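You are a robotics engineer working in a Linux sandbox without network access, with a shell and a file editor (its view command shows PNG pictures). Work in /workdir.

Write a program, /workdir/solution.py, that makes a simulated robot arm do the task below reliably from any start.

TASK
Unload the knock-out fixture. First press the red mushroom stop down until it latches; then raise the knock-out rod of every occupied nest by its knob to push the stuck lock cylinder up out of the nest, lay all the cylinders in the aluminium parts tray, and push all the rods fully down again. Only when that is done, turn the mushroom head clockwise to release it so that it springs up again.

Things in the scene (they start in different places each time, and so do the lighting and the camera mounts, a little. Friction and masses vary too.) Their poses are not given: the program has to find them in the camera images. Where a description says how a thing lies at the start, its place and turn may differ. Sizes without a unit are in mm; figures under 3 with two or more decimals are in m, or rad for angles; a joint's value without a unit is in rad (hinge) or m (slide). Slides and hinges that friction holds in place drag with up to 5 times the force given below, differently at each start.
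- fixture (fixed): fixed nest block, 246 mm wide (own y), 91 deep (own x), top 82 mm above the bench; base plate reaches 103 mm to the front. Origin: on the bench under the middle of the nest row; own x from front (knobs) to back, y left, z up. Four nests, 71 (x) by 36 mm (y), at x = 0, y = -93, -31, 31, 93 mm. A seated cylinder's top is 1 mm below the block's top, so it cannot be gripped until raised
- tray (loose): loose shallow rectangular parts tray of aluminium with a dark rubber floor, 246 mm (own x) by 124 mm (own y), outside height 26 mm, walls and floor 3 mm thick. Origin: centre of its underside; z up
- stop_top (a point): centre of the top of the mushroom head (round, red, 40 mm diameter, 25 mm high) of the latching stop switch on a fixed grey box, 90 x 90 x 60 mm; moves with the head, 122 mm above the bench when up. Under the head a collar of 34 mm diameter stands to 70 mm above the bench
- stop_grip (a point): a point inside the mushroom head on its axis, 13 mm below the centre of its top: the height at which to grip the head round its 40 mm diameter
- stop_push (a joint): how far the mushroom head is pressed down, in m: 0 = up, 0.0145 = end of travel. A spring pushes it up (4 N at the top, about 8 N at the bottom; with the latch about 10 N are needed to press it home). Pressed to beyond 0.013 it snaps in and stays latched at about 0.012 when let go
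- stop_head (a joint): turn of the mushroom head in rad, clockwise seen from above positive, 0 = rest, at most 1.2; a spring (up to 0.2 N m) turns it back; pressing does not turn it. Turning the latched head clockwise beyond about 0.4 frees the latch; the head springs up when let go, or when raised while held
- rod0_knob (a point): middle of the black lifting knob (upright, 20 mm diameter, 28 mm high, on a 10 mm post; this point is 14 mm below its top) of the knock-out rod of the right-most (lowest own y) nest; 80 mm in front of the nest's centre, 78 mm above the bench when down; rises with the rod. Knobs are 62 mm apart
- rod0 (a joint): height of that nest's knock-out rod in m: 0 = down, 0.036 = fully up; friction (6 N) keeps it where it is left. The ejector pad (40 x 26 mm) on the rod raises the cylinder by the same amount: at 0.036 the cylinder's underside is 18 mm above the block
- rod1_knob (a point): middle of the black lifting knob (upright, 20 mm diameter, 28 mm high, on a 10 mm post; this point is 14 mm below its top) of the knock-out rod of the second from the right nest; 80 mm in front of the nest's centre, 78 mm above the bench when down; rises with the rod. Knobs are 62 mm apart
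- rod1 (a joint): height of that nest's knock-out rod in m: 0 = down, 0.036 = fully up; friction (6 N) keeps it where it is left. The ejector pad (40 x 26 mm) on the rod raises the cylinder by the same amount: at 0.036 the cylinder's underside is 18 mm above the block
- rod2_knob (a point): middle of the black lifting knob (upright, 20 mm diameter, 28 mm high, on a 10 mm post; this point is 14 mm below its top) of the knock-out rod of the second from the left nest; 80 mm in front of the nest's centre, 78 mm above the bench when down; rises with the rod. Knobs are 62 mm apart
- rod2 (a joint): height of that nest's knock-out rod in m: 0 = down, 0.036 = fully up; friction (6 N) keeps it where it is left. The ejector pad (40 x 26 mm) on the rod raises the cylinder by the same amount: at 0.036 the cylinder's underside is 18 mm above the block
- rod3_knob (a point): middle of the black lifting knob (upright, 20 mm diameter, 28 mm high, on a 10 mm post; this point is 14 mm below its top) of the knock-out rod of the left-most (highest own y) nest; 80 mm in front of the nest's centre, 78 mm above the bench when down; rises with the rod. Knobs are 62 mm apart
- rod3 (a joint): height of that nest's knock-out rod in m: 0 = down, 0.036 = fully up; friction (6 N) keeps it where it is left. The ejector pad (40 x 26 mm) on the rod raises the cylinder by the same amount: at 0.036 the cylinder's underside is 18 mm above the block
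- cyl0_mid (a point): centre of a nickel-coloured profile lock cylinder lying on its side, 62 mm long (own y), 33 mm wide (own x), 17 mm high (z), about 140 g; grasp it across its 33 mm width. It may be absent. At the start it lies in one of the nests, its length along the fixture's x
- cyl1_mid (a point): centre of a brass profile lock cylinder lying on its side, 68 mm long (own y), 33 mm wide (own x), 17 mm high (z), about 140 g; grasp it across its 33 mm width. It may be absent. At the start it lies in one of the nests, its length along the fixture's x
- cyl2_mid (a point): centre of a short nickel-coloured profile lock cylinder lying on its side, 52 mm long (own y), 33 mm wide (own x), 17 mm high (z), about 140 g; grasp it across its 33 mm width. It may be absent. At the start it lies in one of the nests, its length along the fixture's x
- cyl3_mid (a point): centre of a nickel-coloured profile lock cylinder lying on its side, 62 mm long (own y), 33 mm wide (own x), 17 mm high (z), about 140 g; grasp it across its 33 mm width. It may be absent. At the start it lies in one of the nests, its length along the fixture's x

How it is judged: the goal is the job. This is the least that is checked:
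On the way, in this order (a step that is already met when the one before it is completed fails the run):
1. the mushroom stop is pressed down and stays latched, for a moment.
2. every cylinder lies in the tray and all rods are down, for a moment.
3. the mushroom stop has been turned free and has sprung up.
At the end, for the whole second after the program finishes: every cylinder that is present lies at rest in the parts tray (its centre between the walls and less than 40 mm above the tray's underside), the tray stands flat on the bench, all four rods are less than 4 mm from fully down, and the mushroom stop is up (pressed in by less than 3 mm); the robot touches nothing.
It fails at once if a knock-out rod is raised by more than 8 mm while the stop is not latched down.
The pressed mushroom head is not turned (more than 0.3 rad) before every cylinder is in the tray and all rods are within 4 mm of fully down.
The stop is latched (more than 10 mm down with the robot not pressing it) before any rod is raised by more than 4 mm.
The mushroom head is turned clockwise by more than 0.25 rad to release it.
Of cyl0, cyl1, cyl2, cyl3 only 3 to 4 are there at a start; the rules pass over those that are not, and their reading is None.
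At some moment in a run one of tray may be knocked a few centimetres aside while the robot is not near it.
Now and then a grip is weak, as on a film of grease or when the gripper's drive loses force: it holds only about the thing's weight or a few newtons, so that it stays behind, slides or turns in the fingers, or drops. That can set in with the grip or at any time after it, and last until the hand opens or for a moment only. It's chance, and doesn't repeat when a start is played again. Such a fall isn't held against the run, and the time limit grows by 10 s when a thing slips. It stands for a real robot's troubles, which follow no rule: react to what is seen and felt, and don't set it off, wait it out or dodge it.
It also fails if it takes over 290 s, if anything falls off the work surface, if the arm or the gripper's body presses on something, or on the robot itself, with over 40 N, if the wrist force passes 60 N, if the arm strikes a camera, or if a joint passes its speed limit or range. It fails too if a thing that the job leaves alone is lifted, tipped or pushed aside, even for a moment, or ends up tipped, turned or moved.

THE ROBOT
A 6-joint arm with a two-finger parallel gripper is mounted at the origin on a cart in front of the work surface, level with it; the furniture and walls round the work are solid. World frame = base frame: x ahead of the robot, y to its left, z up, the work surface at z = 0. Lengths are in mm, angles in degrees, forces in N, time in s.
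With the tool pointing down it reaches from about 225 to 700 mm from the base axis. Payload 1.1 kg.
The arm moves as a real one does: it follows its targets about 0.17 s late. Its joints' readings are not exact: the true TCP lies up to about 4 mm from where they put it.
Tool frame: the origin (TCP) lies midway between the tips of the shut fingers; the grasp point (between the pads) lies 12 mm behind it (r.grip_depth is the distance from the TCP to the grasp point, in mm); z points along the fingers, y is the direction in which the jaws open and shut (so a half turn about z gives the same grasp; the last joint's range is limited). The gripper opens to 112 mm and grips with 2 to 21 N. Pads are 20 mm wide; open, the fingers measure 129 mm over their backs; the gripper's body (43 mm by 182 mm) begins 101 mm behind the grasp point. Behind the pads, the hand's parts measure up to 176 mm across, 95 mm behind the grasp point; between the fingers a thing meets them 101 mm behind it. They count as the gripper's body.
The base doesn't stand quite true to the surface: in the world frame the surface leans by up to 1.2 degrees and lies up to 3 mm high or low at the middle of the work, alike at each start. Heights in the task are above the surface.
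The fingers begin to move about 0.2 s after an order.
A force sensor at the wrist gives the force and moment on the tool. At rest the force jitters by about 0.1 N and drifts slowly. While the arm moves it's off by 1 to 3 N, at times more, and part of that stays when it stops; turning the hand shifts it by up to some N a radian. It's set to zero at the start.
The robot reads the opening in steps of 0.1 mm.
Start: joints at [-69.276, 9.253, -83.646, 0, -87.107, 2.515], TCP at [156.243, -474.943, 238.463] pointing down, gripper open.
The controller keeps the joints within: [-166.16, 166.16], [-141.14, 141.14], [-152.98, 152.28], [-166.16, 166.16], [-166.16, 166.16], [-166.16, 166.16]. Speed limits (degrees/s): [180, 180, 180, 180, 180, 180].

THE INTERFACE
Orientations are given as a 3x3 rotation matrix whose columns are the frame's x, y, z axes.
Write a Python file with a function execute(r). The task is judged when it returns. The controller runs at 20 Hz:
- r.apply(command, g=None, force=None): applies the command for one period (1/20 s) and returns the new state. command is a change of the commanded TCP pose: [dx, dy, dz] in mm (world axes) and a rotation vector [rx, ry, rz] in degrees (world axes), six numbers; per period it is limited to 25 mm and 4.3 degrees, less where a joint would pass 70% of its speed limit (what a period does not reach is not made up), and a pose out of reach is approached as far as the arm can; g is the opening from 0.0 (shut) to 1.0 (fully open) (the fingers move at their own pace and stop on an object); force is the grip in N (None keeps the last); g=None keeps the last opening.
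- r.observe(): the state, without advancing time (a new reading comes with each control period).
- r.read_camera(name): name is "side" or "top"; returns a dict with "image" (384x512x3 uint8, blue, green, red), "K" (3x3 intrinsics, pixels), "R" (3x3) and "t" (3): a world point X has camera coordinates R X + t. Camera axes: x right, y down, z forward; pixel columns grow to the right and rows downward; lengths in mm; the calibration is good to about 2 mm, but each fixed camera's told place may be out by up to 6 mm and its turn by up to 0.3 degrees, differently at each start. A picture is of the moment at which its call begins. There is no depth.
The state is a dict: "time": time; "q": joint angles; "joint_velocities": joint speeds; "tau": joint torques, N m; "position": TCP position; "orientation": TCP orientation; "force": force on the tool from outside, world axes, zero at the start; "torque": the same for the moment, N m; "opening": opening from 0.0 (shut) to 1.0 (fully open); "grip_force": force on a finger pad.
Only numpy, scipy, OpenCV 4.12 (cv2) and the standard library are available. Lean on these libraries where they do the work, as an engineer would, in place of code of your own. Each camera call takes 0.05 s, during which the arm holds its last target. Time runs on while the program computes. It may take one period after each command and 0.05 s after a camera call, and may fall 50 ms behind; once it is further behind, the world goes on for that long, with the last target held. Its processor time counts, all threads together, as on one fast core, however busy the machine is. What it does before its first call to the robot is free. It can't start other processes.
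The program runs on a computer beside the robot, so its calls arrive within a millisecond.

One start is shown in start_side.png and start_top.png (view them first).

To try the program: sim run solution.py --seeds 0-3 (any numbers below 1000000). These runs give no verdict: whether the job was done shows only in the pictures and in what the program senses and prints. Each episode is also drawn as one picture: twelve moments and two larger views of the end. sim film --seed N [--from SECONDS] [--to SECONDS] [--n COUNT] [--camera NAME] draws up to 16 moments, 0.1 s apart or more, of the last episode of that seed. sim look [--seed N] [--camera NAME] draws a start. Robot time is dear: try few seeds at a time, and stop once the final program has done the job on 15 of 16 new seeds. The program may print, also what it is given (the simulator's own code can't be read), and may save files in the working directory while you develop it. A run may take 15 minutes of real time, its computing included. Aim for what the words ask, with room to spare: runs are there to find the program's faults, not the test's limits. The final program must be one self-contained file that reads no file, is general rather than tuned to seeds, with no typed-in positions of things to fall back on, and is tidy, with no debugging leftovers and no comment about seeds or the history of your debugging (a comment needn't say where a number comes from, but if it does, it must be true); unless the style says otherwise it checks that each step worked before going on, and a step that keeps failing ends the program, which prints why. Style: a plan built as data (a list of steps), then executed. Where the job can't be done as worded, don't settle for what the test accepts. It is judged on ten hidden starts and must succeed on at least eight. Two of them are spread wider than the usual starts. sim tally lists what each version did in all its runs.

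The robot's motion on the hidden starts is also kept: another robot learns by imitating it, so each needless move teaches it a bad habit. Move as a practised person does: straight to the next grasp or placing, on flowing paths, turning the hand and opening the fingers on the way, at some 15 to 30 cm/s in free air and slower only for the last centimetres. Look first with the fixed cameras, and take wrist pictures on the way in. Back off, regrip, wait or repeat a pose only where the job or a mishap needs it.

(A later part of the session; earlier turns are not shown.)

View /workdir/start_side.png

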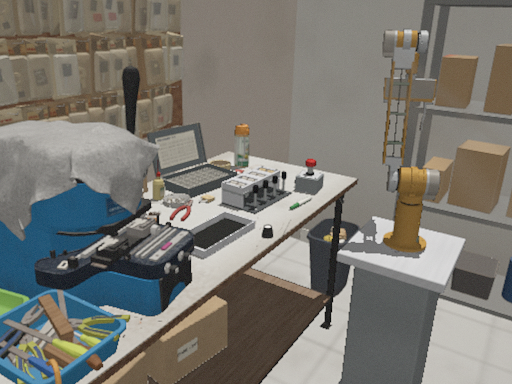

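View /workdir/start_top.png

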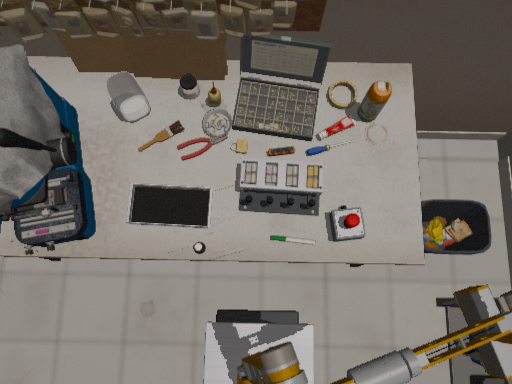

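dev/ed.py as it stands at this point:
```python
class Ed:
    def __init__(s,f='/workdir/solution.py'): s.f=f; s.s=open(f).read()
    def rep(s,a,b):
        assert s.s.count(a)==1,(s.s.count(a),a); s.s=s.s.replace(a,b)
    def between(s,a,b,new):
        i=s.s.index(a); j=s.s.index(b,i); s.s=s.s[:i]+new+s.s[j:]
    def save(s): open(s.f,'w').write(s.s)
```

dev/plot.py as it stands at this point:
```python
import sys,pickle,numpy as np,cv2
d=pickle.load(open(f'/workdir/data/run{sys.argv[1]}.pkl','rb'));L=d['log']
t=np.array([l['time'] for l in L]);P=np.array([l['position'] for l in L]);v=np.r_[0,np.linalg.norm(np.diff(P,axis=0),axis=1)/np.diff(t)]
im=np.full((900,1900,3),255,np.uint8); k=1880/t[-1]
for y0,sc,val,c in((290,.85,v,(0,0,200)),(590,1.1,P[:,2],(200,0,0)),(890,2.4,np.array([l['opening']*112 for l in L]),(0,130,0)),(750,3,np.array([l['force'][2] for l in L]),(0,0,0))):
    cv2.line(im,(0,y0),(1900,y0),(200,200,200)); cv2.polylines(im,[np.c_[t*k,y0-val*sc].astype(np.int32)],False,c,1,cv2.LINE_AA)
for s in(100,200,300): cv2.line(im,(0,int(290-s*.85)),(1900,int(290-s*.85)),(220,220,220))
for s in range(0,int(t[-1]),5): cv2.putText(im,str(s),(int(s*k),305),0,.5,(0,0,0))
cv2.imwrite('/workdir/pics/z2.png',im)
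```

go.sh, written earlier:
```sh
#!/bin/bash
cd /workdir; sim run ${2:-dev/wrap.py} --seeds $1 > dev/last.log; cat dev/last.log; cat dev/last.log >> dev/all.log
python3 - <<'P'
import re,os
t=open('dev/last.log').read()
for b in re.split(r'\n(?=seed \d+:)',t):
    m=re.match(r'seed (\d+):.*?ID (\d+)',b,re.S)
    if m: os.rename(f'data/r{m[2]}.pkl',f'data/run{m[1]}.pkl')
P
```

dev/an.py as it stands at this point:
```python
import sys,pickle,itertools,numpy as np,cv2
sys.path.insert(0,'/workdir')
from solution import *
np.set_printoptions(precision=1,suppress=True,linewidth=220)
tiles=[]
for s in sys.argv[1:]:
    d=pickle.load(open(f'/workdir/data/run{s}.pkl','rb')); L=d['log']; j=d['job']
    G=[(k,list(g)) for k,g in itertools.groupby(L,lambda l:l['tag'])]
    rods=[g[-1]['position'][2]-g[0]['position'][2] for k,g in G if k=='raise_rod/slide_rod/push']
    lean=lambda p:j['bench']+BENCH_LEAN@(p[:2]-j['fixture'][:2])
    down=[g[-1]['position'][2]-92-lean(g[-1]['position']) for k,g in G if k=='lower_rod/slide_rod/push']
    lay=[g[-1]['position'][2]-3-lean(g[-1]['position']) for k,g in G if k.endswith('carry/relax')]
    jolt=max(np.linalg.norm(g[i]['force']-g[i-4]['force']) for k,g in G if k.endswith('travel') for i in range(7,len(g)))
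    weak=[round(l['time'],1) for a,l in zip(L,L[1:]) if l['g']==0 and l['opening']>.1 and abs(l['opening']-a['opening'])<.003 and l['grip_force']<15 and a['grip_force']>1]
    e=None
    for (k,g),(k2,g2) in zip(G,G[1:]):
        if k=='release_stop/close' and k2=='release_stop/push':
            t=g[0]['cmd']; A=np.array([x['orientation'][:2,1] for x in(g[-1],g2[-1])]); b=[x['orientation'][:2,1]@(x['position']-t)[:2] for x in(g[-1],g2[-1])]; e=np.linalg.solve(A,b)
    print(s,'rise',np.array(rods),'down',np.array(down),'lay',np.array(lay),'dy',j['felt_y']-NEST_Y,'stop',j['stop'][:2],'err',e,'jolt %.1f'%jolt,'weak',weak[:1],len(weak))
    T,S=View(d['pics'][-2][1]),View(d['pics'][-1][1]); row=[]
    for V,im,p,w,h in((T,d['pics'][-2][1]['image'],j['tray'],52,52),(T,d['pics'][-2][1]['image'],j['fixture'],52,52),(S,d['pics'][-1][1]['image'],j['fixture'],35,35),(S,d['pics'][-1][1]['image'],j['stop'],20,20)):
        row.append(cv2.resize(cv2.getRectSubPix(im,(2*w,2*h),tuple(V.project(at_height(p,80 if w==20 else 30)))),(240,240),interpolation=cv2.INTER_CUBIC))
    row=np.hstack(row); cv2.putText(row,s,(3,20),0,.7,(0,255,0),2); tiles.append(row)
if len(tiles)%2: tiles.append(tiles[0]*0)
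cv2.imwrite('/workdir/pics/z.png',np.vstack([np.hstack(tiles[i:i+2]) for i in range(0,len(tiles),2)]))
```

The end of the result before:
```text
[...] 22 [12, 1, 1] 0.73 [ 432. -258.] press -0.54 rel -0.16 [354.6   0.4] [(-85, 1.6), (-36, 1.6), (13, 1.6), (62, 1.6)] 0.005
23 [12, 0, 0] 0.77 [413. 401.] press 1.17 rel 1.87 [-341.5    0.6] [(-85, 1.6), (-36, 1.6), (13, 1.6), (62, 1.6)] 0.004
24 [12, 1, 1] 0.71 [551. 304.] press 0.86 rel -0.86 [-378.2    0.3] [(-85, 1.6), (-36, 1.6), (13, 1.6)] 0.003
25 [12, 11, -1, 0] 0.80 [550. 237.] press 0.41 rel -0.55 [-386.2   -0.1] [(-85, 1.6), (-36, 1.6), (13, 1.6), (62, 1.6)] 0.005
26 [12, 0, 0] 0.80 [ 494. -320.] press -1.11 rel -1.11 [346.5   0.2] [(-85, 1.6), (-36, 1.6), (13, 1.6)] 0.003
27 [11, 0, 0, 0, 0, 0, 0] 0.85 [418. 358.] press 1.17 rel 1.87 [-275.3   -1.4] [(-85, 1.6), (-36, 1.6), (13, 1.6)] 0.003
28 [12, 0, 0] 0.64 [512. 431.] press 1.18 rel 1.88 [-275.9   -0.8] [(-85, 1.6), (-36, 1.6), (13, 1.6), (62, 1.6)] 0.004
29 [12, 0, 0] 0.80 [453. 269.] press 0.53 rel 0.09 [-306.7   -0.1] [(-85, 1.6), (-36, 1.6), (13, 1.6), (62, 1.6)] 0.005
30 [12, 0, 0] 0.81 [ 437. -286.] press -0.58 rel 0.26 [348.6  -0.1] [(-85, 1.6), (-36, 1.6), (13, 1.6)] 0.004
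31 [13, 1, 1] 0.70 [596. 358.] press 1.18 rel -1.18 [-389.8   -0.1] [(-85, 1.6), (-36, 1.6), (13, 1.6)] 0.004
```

```bash
cd /workdir; python3 - <<'E'
import sys; sys.path.insert(0,'dev')
from ed import Ed
e=Ed('dev/an.py')
e.rep("    print(s,'rise'","""    tz=max(abs(l['torque'][2]) for l in L); qv=max(abs(l['joint_velocities']).max() for l in L); q6=max(abs(l['q'][5]) for l in L)
    sync=max(np.linalg.norm(g[3]['position']-g[3]['cmd']) for k,g in G if k.endswith('/close'))
    print(s,'tz %.2f qv %d q6 %d sync %.1f'%(tz,qv,q6,sync),'rise'""")
e.save()
E
dev/go.sh 18,27,28,11 | grep -v -e sight -e drawn -e printed; python3 dev/an.py 11 18 27 28; python3 dev/plot.py 28
```

View /workdir/pics/z.png

View /workdir/pics/z2.png

```bash
cd /workdir; cat solution.py | sed -n '395,900p'
```

```text
seed 18: ran (60.07 s, 0.27 s of it while the program computed)
  peaks (forces smoothed over 0.04 s; joint_speed as a share of its limit): {'wrist_N': 28.03, 'joint_speed': 0.39}
    done: 4 cylinders in the tray, rods down, stop released
    bench 2.1 ID 007914
seed 27: ran (50.65 s, 0.25 s of it while the program computed)
  peaks (forces smoothed over 0.04 s; joint_speed as a share of its limit): {'wrist_N': 28.49, 'joint_speed': 0.39}
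    done: 3 cylinders in the tray, rods down, stop released
    bench 1.3 ID 073395
seed 28: ran (65.83 s, 0.28 s of it while the program computed)
  peaks (forces smoothed over 0.04 s; joint_speed as a share of its limit): {'wrist_N': 28.69, 'joint_speed': 0.39}
    done: 4 cylinders in the tray, rods down, stop released
    bench 1.7 ID 386860
seed 11: ran (48.19 s, 0.24 s of it while the program computed)
  peaks (forces smoothed over 0.04 s; joint_speed as a share of its limit): {'wrist_N': 28.55, 'joint_speed': 0.39}
    done: 3 cylinders in the tray, rods down, stop released
    bench 2.1 ID 081307
4 run
11 tz 0.14 qv 70 q6 64 sync 1.6 rise [36.6 36.5 36.6] down [-0.1  0.  -0.1] lay [0.2 0.3 0.3] dy [0.  0.6 0.5 0.4] stop [ 409.  -409.8] err [ 0.9 -1.9] jolt 3.1 weak [] 0
18 tz 0.17 qv 69 q6 44 sync 2.4 rise [36.5 36.4 36.4 36.5] down [0.1 0.1 0.2 0.1] lay [0.5 0.6 0.7 0.9] dy [ 0.2  0.2 -0.1 -0.8] stop [ 497.  -285.8] err [ 1.  -2.3] jolt 4.7 weak [] 0
27 tz 0.17 qv 69 q6 64 sync 1.9 rise [36.5 36.5 36.5] down [0.3 0.3 0.2] lay [0.6 0.7 0.9] dy [0.  1.6 1.6 1.8] stop [418.5 357.6] err [0.6 3.4] jolt 3.6 weak [] 0
28 tz 0.19 qv 69 q6 68 sync 1.7 rise [36.6 36.5 36.5 36.5] down [0.1 0.1 0.1 0.1] lay [0.9 1.  1.2 1.3] dy [1.4 1.6 1.5 1.5] stop [511.7 431.2] err [-0.1  1.6] jolt 4.7 weak [] 0
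```

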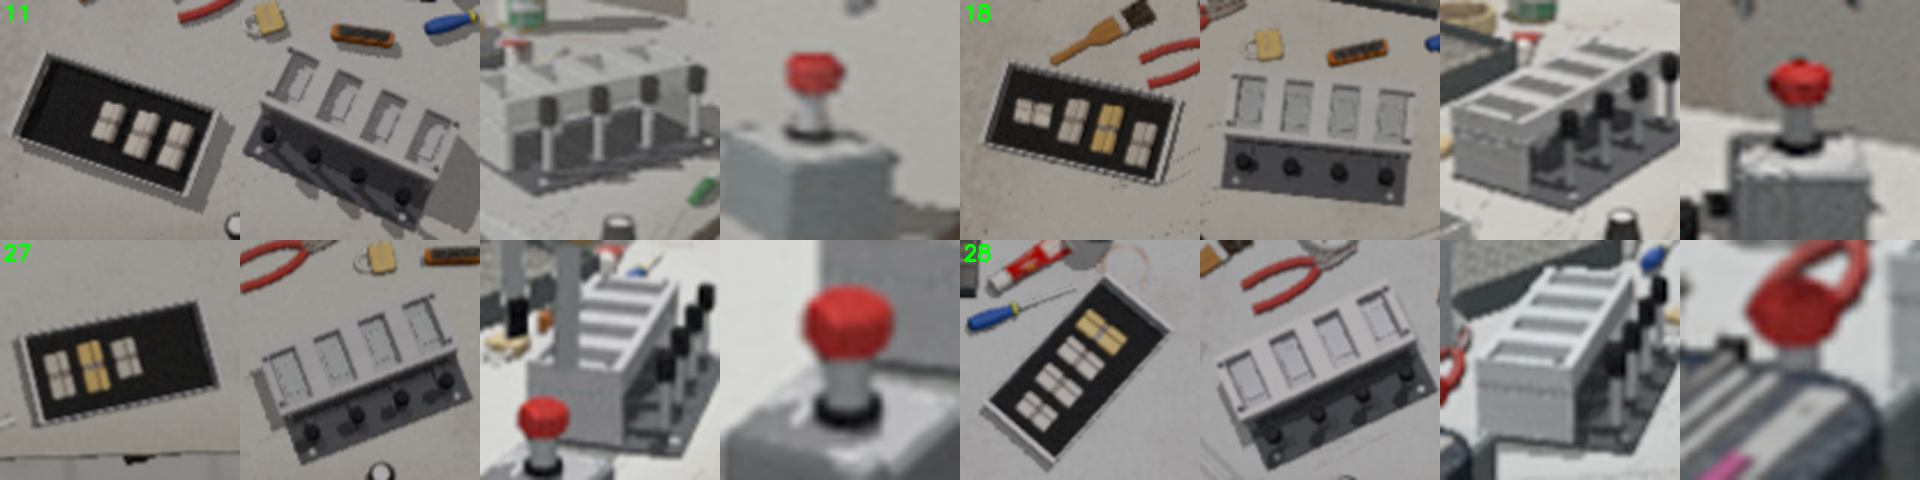

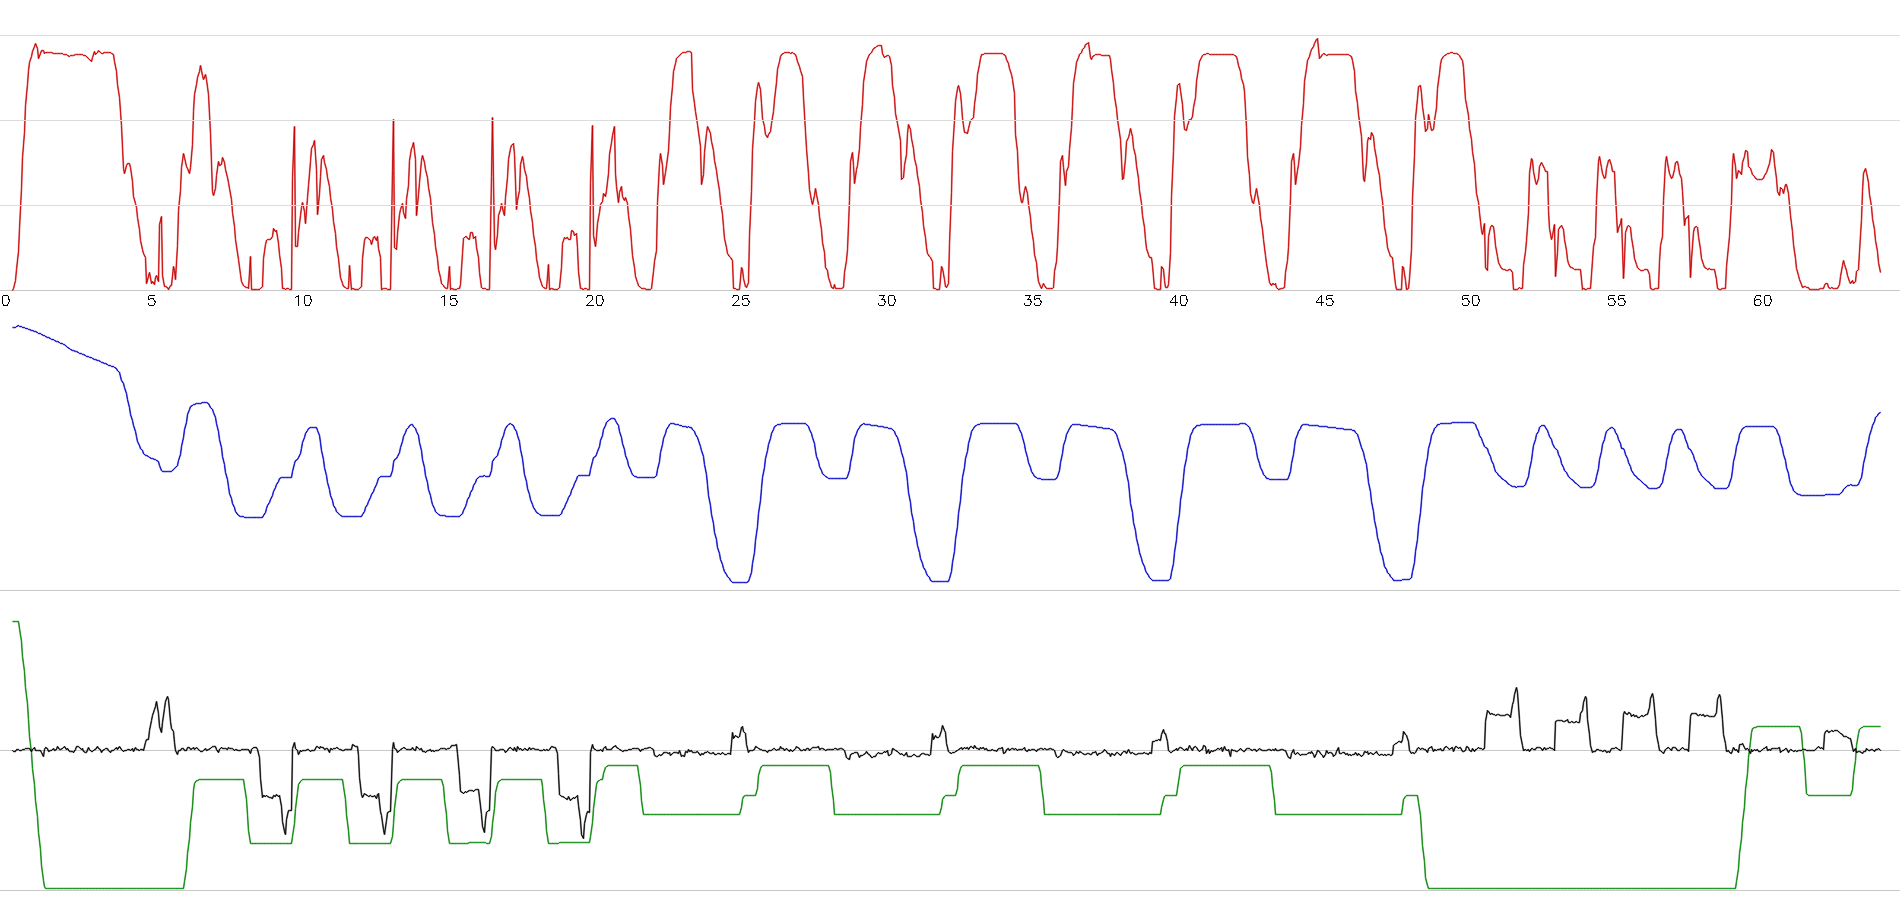

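```text
    lower = eye[:2] * depth / (depth - eye[2])      # parallax of the body's lower edge
    sides = visible * (line(abs(x) - half_x) * (abs(y) < half_y)
                       + line(x - np.sign(eye[0]) * half_x - lower[0]) * (abs(y - lower[1]) < 80))
    caps, beside = (visible * (abs(x) < half_x) * line((abs(y) - half_y + inset) / 1.5)
                    for inset in (2.5, 8.5))
    if min(caps.sum(), beside.sum()) < 70:
        return None
    scores = correlate(edges, sides / sides.sum()) + 2 * correlate(orange, contrast(caps, beside))
    scores = cv2.resize(scores, None, fx=4, fy=4, interpolation=cv2.INTER_CUBIC)
    peak = (np.array(np.unravel_index(scores.argmax(), scores.shape)) + 0.5) / 4 - 0.5 - reach
    bias = SIGHT_BIAS + SIGHT_SCALE * (top - view.eye)
    return at_height(axes[:, :2] @ peak - bias, 0) if scores.max() > 0.8 else None


def head_height(view, stop):
    """Apparent height of the mushroom head in a view from the side; None if it is hidden."""
    sideways = np.cross(UP, stop - view.eye)
    sideways /= np.linalg.norm(sideways)
    u, v = np.meshgrid(np.arange(-60.0, 61), np.arange(-60.0, 61))
    plane = stop + u[..., None] * sideways + v[..., None] * UP
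    red = np.clip(view.sample(view.redness(), plane) / 0.35, 0, 1)
    size = np.hypot(u, v)[33:-33, 33:-33] / (STOP_WIDTH / 2 + 1)
    scores = correlate(red, contrast(size < 1, (size > 1) & (size < 1.25)))
    return scores.max(axis=1).argmax() if scores.max() > 0.55 else None


# ---------------------------------------------------------------- motion

def rounded_path(points, radii):
    """Points about 1 mm apart along a polyline whose corners are rounded."""
    def towards(start, end, distance):
        return start + (end - start) * min(1.0, distance / max(np.linalg.norm(end - start), 1e-6))

    pieces = [points[:1]]
    u = np.linspace(0, 1, 40)[:, None]
    for i, radius in enumerate(radii, 1):
        corner, after = points[i], points[i + 1]
        room = np.linalg.norm(after - corner) * (1.0 if i == len(radii) else 0.6)
        entry, leave = towards(corner, pieces[-1][-1], radius), towards(corner, after, min(radius, room))
        pieces.append((1 - u) ** 2 * entry + 2 * u * (1 - u) * corner + u ** 2 * leave)
    path = np.vstack(pieces + [points[-1:]])
    run = np.r_[0, np.cumsum(np.linalg.norm(np.diff(path, axis=0), axis=1))]
    even = np.linspace(0, run[-1], max(int(run[-1]), 3) + 1)
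    return np.column_stack([np.interp(even, run, axis) for axis in path.T])


def timed_poses(path, yaw0, yaw1, end_speed):
    """(x, y, z, yaw) for each period: the hand turns while it crosses, and slows for the end."""
    step = np.maximum(np.linalg.norm(np.diff(path, axis=0), axis=1), 1e-6)
    run = np.r_[0, np.cumsum(step)]
    across = np.r_[0, np.cumsum(np.linalg.norm(np.diff(path[:, :2], axis=0), axis=1))]
    progress = across / across[-1] if across[-1] > 15 else run / run[-1]
    yaw = yaw0 + (yaw1 - yaw0) * (0.5 * progress + 0.5 * smoothstep(progress))
    bend = np.linalg.norm(np.gradient(np.gradient(path, run, axis=0), run, axis=0), axis=1)
    speed = np.minimum.reduce([np.full(len(run), SPEED),
                               np.sqrt(ACCEL / np.maximum(bend, 1e-6)),
                               TURN_RATE / np.maximum(abs(np.gradient(yaw, run)), 1e-6),
                               np.sqrt(end_speed ** 2 + 0.8 * ACCEL * (run[-1] - run))])
    speed[0] = 0
    for i in range(1, len(run)):
        speed[i] = min(speed[i], np.sqrt(speed[i - 1] ** 2 + 2 * ACCEL * step[i - 1]))
    for i in range(len(run) - 2, -1, -1):
        speed[i] = min(speed[i], np.sqrt(speed[i + 1] ** 2 + 2 * ACCEL * step[i]))
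    time = np.r_[0, np.cumsum(2 * step / (speed[1:] + speed[:-1]))]
    ticks = np.linspace(0, time[-1], int(np.ceil(time[-1] / DT)) + 1)[1:]
    return np.column_stack([np.interp(ticks, time, values) for values in (*path.T, yaw)])


class Arm:
    """The arm with its tool pointing down; at yaw 0 the jaws close along the world's y."""

    def __init__(self, robot):
        self.robot = robot
        self.jaws = FULL_OPENING
        self.rod_drag = 25.0
        self.target, self.yaw = np.array(START_TCP), START_YAW
        self.axes = tool_axes(self.yaw)
        self.state = robot.observe()
        self.recent = deque([self.state], maxlen=10)

    @property
    def position(self):
        return np.array(self.state["position"])

    @property
    def opening(self):
        return self.state["opening"] * FULL_OPENING

    def mean(self, key, periods):
        return np.mean([state[key] for state in list(self.recent)[-periods:]], axis=0)

    def change(self, key, periods):
        return self.state[key] - self.recent[max(-len(self.recent), -1 - periods)][key]

    def tick(self, target=None, yaw=None):
        target = self.target if target is None else np.array(target, float)
        self.yaw = self.yaw if yaw is None else yaw
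        axes = tool_axes(self.yaw)
        spin = Rotation.from_matrix(axes @ self.axes.T).as_rotvec(degrees=True)
        self.state = self.robot.apply(np.r_[target - self.target, spin],
                                      self.jaws / FULL_OPENING, GRIP_FORCE)
        self.target, self.axes = target, axes
        self.recent.append(self.state)

    def travel(self, points, radii=(), yaw=None, end_speed=0.0, look=None, watch=None):
        """Follow a rounded path. Returns False if the hand meets something on the way.

        look = (distance, function): that far from the end the function is asked for a
        correction (x, y, z, yaw), which is blended in. watch is called at each period.
        """
        path = rounded_path(np.array([self.target, *points], float), radii)
        poses = timed_poses(path, self.yaw, self.yaw if yaw is None else yaw, end_speed)
        for i in range(len(poses)):
            self.tick(poses[i, :3], poses[i, 3])
            if watch:
                watch()
            jolt = self.change("force", 4)
            if i > 6 and (jolt[2] > 7 or np.linalg.norm(jolt) > 12):
                return False
            if look and np.linalg.norm(poses[-1, :3] - poses[i, :3]) < look[0]:
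                left = len(poses) - i - 1
                share = smoothstep(np.arange(1, left + 1) / max(0.6 * left, 1))
                poses[i + 1:] += share[:, None] * look[1]()
                look = None
        return True

    def wait(self, periods):
        for _ in range(periods):
            self.tick()

    def brake(self):
        """Come to rest smoothly from a move that was broken off."""
        for share in (0.75, 0.5, 0.25):
            self.tick(self.target + share * self.change("position", 1) * [1, 1, 0])

    def push(self, speed, zero, yaw=None):
        """One period of vertical motion that yields to side forces. Returns the vertical force."""
        force = self.state["force"] - zero
        self.tick(self.target + at_height(np.clip(0.16 * force, -2, 2), speed * DT), yaw)
        return (self.state["force"] - zero)[2]

    def touch_down(self, lowest, watch=lambda: None):
        """Go on down slowly until something is touched or the given height is reached."""
        zero = self.mean("force", 4)
        while self.target[2] > lowest and self.push(-35, zero) < 2.5:
            watch()

    def slide_rod(self, distance, zero, holding=lambda: True):
        """Move a rod up (or down, if negative) by about this distance, until its end stop is felt.

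        Returns whether the stop was reached, and how far the rod was felt to go.
        """
        sign, start, loads, moved = np.sign(distance), self.position[2], [], 0.0
        left, speed, load, drag = abs(distance), 0.0, 0.0, self.rod_drag
        while holding() and left > -12 and load < 44:
            load = -sign * self.push(sign * np.clip(6 * (left - 0.25 * speed), 24, 80), zero)
            left = abs(distance) - sign * (self.position[2] - start)
            speed = sign * self.change("position", 1)[2] / DT
            if left < 6 and load > drag + 5 and speed < 20:
                self.rod_drag = drag
                return True, moved
            if load > 5 and speed > 12:
                loads.append(load)
                drag, moved = np.median(loads), moved + speed * DT
        # A rod that drags with nearly all the grip can give shows its stop only by overrun.
        return sign > 0 and drag > 25 and moved > abs(distance) + 6, moved

    def relax(self):
        """Take the load off the springy arm by bringing its target to where it really is."""
        start, end = self.target, self.position
        count = int(np.linalg.norm(end - start) / 9) + 1
        for i in range(count):
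            self.tick(start + (end - start) * (i + 1) / count)

    def close(self):
        """Shut the jaws and return their opening once they have stopped."""
        self.jaws = 0.0
        for i in range(40):
            self.tick()
            if i > 5 and abs(self.change("opening", 2)) * FULL_OPENING < 0.5:
                break
        return self.opening

    def open(self, width, fully=False):
        """Open the jaws; unless told otherwise, return as soon as they are free."""
        enough = width - 2 if fully else min(self.opening + 2, width - 1)
        self.jaws = width
        for _ in range(30):
            self.tick()
            if self.opening >= enough:
                break


# ---------------------------------------------------------------- the job

class Job:
    """What is known of the scene, and the steps that act on it.

    A step raises StepFailed to be tried again, and may return further steps to be done first.
    """

    def __init__(self, robot):
        self.robot = robot
        self.arm = Arm(robot)
        self.first_top, self.first_side = self.picture("top"), self.picture("side")
        self.fixture = find_fixture(self.first_top)
        self.occupied = find_occupied(self.first_top, self.fixture)
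        self.stop = find_stop(self.first_top)
        self.tray, self.floor_level = find_tray(self.first_top)
        if unplace(self.tray, at_height(self.fixture, 0) / 2)[0] > 0:
            self.tray[2] += np.pi       # so that its x points away from the robot and the fixture
        warmth = self.first_top.warmth()
        # Cylinders still on the fixture, by nest, each known by its colour
        self.waiting = {nest: np.median(self.first_top.sample(warmth, place(
            self.fixture, area(20, 10) + [0, NEST_Y[nest], BLOCK_TOP]))) for nest in self.occupied}
        self.strays = []                # (colour, last known place) of cylinders that got away
        self.hemmed_in = []             # strays that have to wait until the rods are down
        self.laid = []                  # poses of cylinders in the tray's frame
        self.sightings = []             # (place, offset) of the hand in the top camera
        self.bench = 0.0                # height of the bench under the fixture, as felt
        self.latched = False
        self.rod_height = np.zeros(len(NEST_Y))
        self.felt_y = NEST_Y.copy()     # where the knobs were felt along the row

    # -- looking and aiming

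    def picture(self, camera):
        return View(self.robot.read_camera(camera))

    def sight_hand(self):
        """Take a top picture and note where it shows the hand."""
        state = self.robot.observe()
        view = self.picture("top")
        offset = hand_offset(view, state)
        if offset is not None:
            self.sightings.append((np.array(state["position"]), offset))
        return view

    def aim(self, point):
        """The arm's coordinates for a point given as seen from above and in height over the bench."""
        point = np.array(point, float)
        point[2] += self.bench + BENCH_LEAN @ (point[:2] - self.fixture[:2])
        if not self.sightings:
            return point
        places, offsets = np.array(self.sightings).transpose(1, 0, 2)
        weights = (np.linalg.norm((places - point)[:, :2], axis=1) + 40) ** -3.0
        return point - np.average(offsets, axis=0, weights=weights)

    def on_rod(self, nest, x, z):
        return place(self.fixture, [x, self.felt_y[nest], z])

    def stop_drop(self):
        """How far the mushroom head is seen to be down; None if the side camera cannot tell."""
        up, now = (head_height(view, self.stop) for view in (self.first_side, self.picture("side")))
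        return None if up is None or now is None else up - now

    def in_tray(self, pose):
        return beyond(unplace(self.tray, at_height(pose, 0)), TRAY_INSIDE) < -8

    def heights(self, points):
        """Height of the fixture, the tray or the stop at each of these places."""
        own = unplace(self.fixture, points)
        wall = beyond(unplace(self.tray, points), TRAY_INSIDE)
        from_stop = np.linalg.norm((points - self.stop)[:, :2], axis=1)
        solids = [(beyond(own - [KNOB_X + 6, 0, 0], (29, BLOCK_HALF[1])) < 0, PLATE_TOP),
                  (beyond(own, BLOCK_HALF) < 0, BLOCK_TOP),
                  (wall < 0, TRAY_FLOOR), (abs(wall - 1.5) < 3, TRAY_RIM),
                  (from_stop < STOP_BOX_RADIUS, STOP_BOX_TOP),
                  (from_stop < STOP_WIDTH / 2, STOP_TOP - STOP_LATCHED)]
        for nest, rise in enumerate(self.rod_height):
            near = own - [0, NEST_Y[nest], 0]
            solids += [(beyond(near, EJECTOR_HALF) < 0, EJECTOR_TOP + rise),
                       (np.hypot(near[:, 0] - KNOB_X, near[:, 1]) < KNOB_WIDTH / 2, KNOB_TOP + rise)]
            if nest in self.waiting:
                solids.append((beyond(near, CYLINDER_HALF) < 0, EJECTOR_TOP + CYLINDER_HEIGHT + rise))
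        return np.max([inside * top for inside, top in solids], axis=0)

    def body_limit(self, pose):
        """Lowest height of the TCP at which the gripper's body clears everything."""
        body = area(BODY_HALF[0] + 6, BODY_HALF[1] + 6, 8)
        return self.heights(place(pose, body)).max() - (BODY_BOTTOM - 12)

    def free_slot(self, twist):
        """Pose in the tray for the next cylinder, held with the hand turned by twist from it.

        They go side by side from the near end; one lies lengthways where the gripper's body
        would otherwise reach out past the tray's outer side.
        """
        room = area(CYLINDER_LENGTH / 2 + 3, SLOT_PITCH - CYLINDER_WIDTH / 2 - 0.5, 6)
        outer_side = abs(self.tray[1]) + side_reach(TRAY_INSIDE, self.tray[2])

        def hand(slot):
            return (*place(self.tray, [slot[0], 0, 0])[:2], self.tray[2] + slot[2] + twist)

        def drawbacks(slot):
            crowding = sum((beyond(unplace(pose, place(slot, room)), CYLINDER_HALF) < 0).sum()
                           for pose in self.laid)
            _, y, yaw = hand(slot)
            overhangs = abs(y) + side_reach(BODY_HALF, yaw) > max(outer_side + 10, WORK_HALF_WIDTH)
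            return crowding, overhangs, slot[2] == 0, slot[0]

        slots = sorted(((x, 0.0, yaw) for yaw, end in ((np.pi / 2, -FIRST_SLOT), (0.0, 78))
                        for x in FIRST_SLOT + 7 * np.arange(25) if abs(x) <= end), key=drawbacks)
        return next((slot for slot in slots if self.body_limit(hand(slot)) < TRAY_FLOOR), slots[0])

    def stop_yaw(self, preferred, sweep=0.0):
        """The yaw nearest the preferred one at which the body, turning clockwise by sweep, keeps
        within the work's width or else over the stop's own box."""
        room = max(WORK_HALF_WIDTH - abs(self.stop[1]), STOP_BOX_RADIUS - 4)
        yaws = bearing(self.stop) + np.arange(sweep - 2.6, 2.6, 0.02)     # within the last joint's range
        fits = [yaw for yaw in yaws
                if side_reach(BODY_HALF, yaw - np.linspace(0, sweep, 8)).max() <= room]
        return min(fits, key=lambda yaw: abs(yaw - preferred))

    # -- moves shared by the steps

    def reach(self, point, yaw, jaws, clear=CLEAR, end_speed=0.0, sight=False):
        """Go up, over and straight down to a point, setting the jaws once they are free."""
        arm, goal, start = self.arm, self.aim(point), self.arm.target
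        cruise = goal[2] + clear - point[2]

        def correction():
            self.sight_hand()
            return np.r_[self.aim(point) - goal, 0]

        def set_jaws():
            if np.linalg.norm(arm.target - start) > 24 or start[2] > cruise - 10:
                arm.jaws = jaws

        points, radii = [at_height(goal, cruise), goal], [clear - CLEAR + 22]
        if np.linalg.norm((goal - start)[:2]) < 7 and abs(arm.opening - jaws) < 4:
            points, radii = [goal], []
        elif start[2] < cruise - 5:
            points.insert(0, at_height(start, cruise))
            radii.insert(0, max(22, 0.5 * (cruise - start[2])))
        look = (cruise - goal[2] - 5, correction) if sight else None
        if not arm.travel(points, radii, yaw, end_speed, look, set_jaws):
            arm.relax()
            arm.travel([arm.target + 25 * UP])
            self.sight_hand()
            raise StepFailed("the hand met something on its way")

    def carry(self, colour):
        """Lay the cylinder that is in the hand in the tray. Returns False if it stayed behind."""
        arm = self.arm
        width, start_yaw, picked_at = arm.opening, arm.yaw, arm.position
        last_held = picked_at
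        self.tray = track_tray(self.picture("top"), self.tray, self.floor_level)
        twist = np.pi / 2 if width > CYLINDER_WIDTH + 10 else 0.0      # held by its ends?
        slot = self.free_slot(twist)

        def pose():
            """Target just above the slot."""
            point = self.aim(place(self.tray, at_height(slot, TRAY_FLOOR + 7)))
            yaw = self.tray[2] + slot[2] + twist
            return np.r_[point, nearest_half_turn(yaw, np.clip(
                start_yaw, bearing(point) - 1.0, bearing(point) + 1.0))]

        def correction():
            view = self.picture("top") if self.laid else self.sight_hand()
            self.tray = track_tray(view, self.tray, self.floor_level)
            change = pose() - goal
            return np.r_[change[:3], nearest_half_turn(change[3], 0)]

        def watch():
            nonlocal last_held
            if arm.opening > width - 3:
                last_held = arm.position
            elif arm.opening < CYLINDER_HEIGHT / 2:
                raise Dropped

        try:
            for clear in (CLEAR, CLEAR + 35):
                goal, cruise = pose(), self.aim(at_height(arm.target, clear))[2]
                points = [at_height(arm.target, cruise), at_height(goal, cruise - 8), goal[:3]]
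                if arm.travel(points, [30, 75], goal[3], 35, (110, correction), watch):
                    arm.touch_down(goal[2] - 25, watch)
                arm.relax()
                above_floor = arm.position[2] - self.aim(place(self.tray, at_height(slot, TRAY_FLOOR)))[2]
                if above_floor < 7:
                    break
                # Stopped early: on other cylinders, or else by something that calls for another go.
                before = self.tray
                self.tray = track_tray(self.picture("top"), self.tray, self.floor_level)
                if self.tray is before and above_floor < CYLINDER_LENGTH / 2:
                    break
        except Dropped:
            arm.brake()
            print(f"a cylinder slipped out of the fingers at {last_held.round()}")
            moved = last_held - picked_at
            if np.linalg.norm(moved[:2]) < 8 and moved[2] < 26:
                return False
            self.strays.append((colour, last_held))
            return True
        arm.open(arm.opening + 8)
        if above_floor < 7:
            self.laid.append(slot)
        else:
            print("a cylinder came to rest above the tray's floor")
            self.strays.append((colour, arm.position))
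        return True

    def look_for(self, colour, near):
        """Move the arm out of the way and find a stray cylinder: its pose and the height it lies at."""
        arm, away = self.arm, np.sign(bearing(self.fixture) - bearing(self.tray))
        best, pose = 0.0, None
        for side in (away, -away):
            angle = np.clip(bearing(near) + 0.65 * side, -1.0, 1.0)
            aside = 420 * turn(angle)[:, 0] + (CLEAR + 40) * UP
            arm.travel([at_height(arm.target, aside[2]), aside], [40],
                       nearest_half_turn(self.fixture[2], arm.yaw))
            arm.wait(2)
            view = self.picture("top")
            self.tray = track_tray(view, self.tray, self.floor_level)
            for score, found in find_cylinders(view, self.stray_pixels(view, colour), near):
                # A clear one outside the tray comes first: those inside may have slid and look new.
                score += score > 0.4 and not self.in_tray(found)
                if score > best:
                    best, pose = score, found
            if best > 0.4:
                break
        if pose is None:
            raise StepFailed("the cylinder that got away is not to be seen")
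        return self.resting_pose(view, pose)

    def stray_pixels(self, view, colour):
        """How much each pixel looks like a cylinder of this colour that is not accounted for."""
        def like(picture):
            spread = 0.02 + 0.16 * abs(colour)
            bright = picture.light > self.floor_level + 0.35
            return np.exp(-((picture.warmth() - colour) / spread) ** 2) * bright

        def cover(pose, half, z):
            return view.mask(place(pose, outline(*half, z, 10)[0]))

        likeness = like(view) - like(self.first_top) * ~cover(self.fixture, BLOCK_HALF, BLOCK_TOP)
        floor = np.logical_and(*(cover(self.tray, np.subtract(TRAY_INSIDE, 3), z)
                                 for z in (TRAY_FLOOR, TRAY_RIM)))
        likeness[floor] = 1 - floor_darkness(view, self.floor_level)[floor]
        orange = (view.warmth() > 1.1) & (self.first_top.warmth() < 0.8)
        known = ndimage.distance_transform_edt(~ndimage.binary_opening(orange)) < 16      # the arm
        for nest in self.waiting:
            z = EJECTOR_TOP + CYLINDER_HEIGHT + self.rod_height[nest]
            known |= cover((*self.on_rod(nest, 0, 0)[:2], self.fixture[2]), (36, 19), z)
        for x, y, yaw in self.laid:
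            known |= cover((*place(self.tray, [x, y, 0])[:2], self.tray[2] + yaw), (35, 18), CYLINDER_HEIGHT)
        return (np.maximum(likeness, 0) * ~known).astype(np.float32)

    def resting_pose(self, view, flat_pose):
        """Pose and height of a cylinder that would be at flat_pose if it lay on the bench."""
        pixel = view.project(at_height(flat_pose, CYLINDER_HEIGHT))
        for level in (EJECTOR_TOP + ROD_STROKE, BLOCK_TOP, 0.0):
            pose = (*view.locate(pixel, level + CYLINDER_HEIGHT - 3)[:2], flat_pose[2])
            support = np.percentile(self.heights(place(pose, area(26, 10))), 60)
            if support >= level:
                return pose, support if level or support < TRAY_RIM else 0.0

    def best_grasp(self, pose, support):
        """(Lowest height of the TCP, hand pose, jaws) of the grasp with most room round a stray."""
        options = []
        across = [((shift, 0, 0), 0.0, CYLINDER_WIDTH, jaws)
                  for jaws in (CYLINDER_JAWS, CYLINDER_JAWS - 10) for shift in (0, -9, 9, -18, 18)]
        along = [((0, shift, 0), np.pi / 2, CYLINDER_LENGTH - 8, jaws)
                 for jaws in (LENGTHWISE_JAWS, LENGTHWISE_JAWS - 7) for shift in (0, -7, 7)]
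        for shift, twist, width, jaws in across[:5] + along[:3] + across[5:] + along[3:]:
            hand = (*place(pose, shift)[:2], nearest_half_turn(pose[2] + twist, self.fixture[2]))
            sweep = (jaws - width) / 4 + FINGER_THICKNESS / 2
            fingers = np.vstack([area(PAD_WIDTH / 2, sweep) + [0, side * (width / 2 + sweep), 0]
                                 for side in (-1, 1)])
            lowest = max(support, self.heights(place(hand, fingers)).max(), self.body_limit(hand))
            options.append((lowest, hand, jaws))
        return min(options, key=lambda option: option[0])

    # -- steps

    def latch_stop(self):
        arm = self.arm
        yaw = self.stop_yaw(bearing(self.stop))     # across the arm, the body is best seen
        self.reach(at_height(self.stop, STOP_TOP + 6), yaw, 0, CLEAR + 50, 40, sight=True)
        zero, touched = arm.mean("force", 3), None
        expected = self.aim(at_height(self.stop, STOP_TOP - STOP_STROKE))[2]
        while True:
            force, z = arm.push(-35, zero), arm.position[2]
            if touched is None and force > 2:
                touched = z
            # The latch resists on the way down, so force alone does not mark the end of travel.
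            deep = touched is not None and touched - z > STOP_LATCHED
            home = deep and force > 15 and arm.change("position", 1)[2] > -0.4
            if home or force > 36 or z < expected - 12:
                break
        arm.relax()
        if abs(z - expected) > (12 if deep else 5):
            raise StepFailed("the mushroom head was not pressed home")
        self.bench += z - expected
        self.latched = not deep         # a head that was met at the bottom has stayed there

    def raise_rod(self, nest):
        arm = self.arm
        point = self.on_rod(nest, KNOB_X, KNOB_TOP - 26 + self.rod_height[nest])
        far = np.linalg.norm((arm.target - point)[:2]) > 140
        self.reach(point, self.fixture[2], KNOB_JAWS, CLEAR + 20 * far, sight=far)
        if not self.latched:
            drop = self.stop_drop()
            if drop is not None and drop < STOP_LATCHED / 2:
                print("the stop has not stayed down")
                return [("latch_stop",), ("raise_rod", nest)]
```

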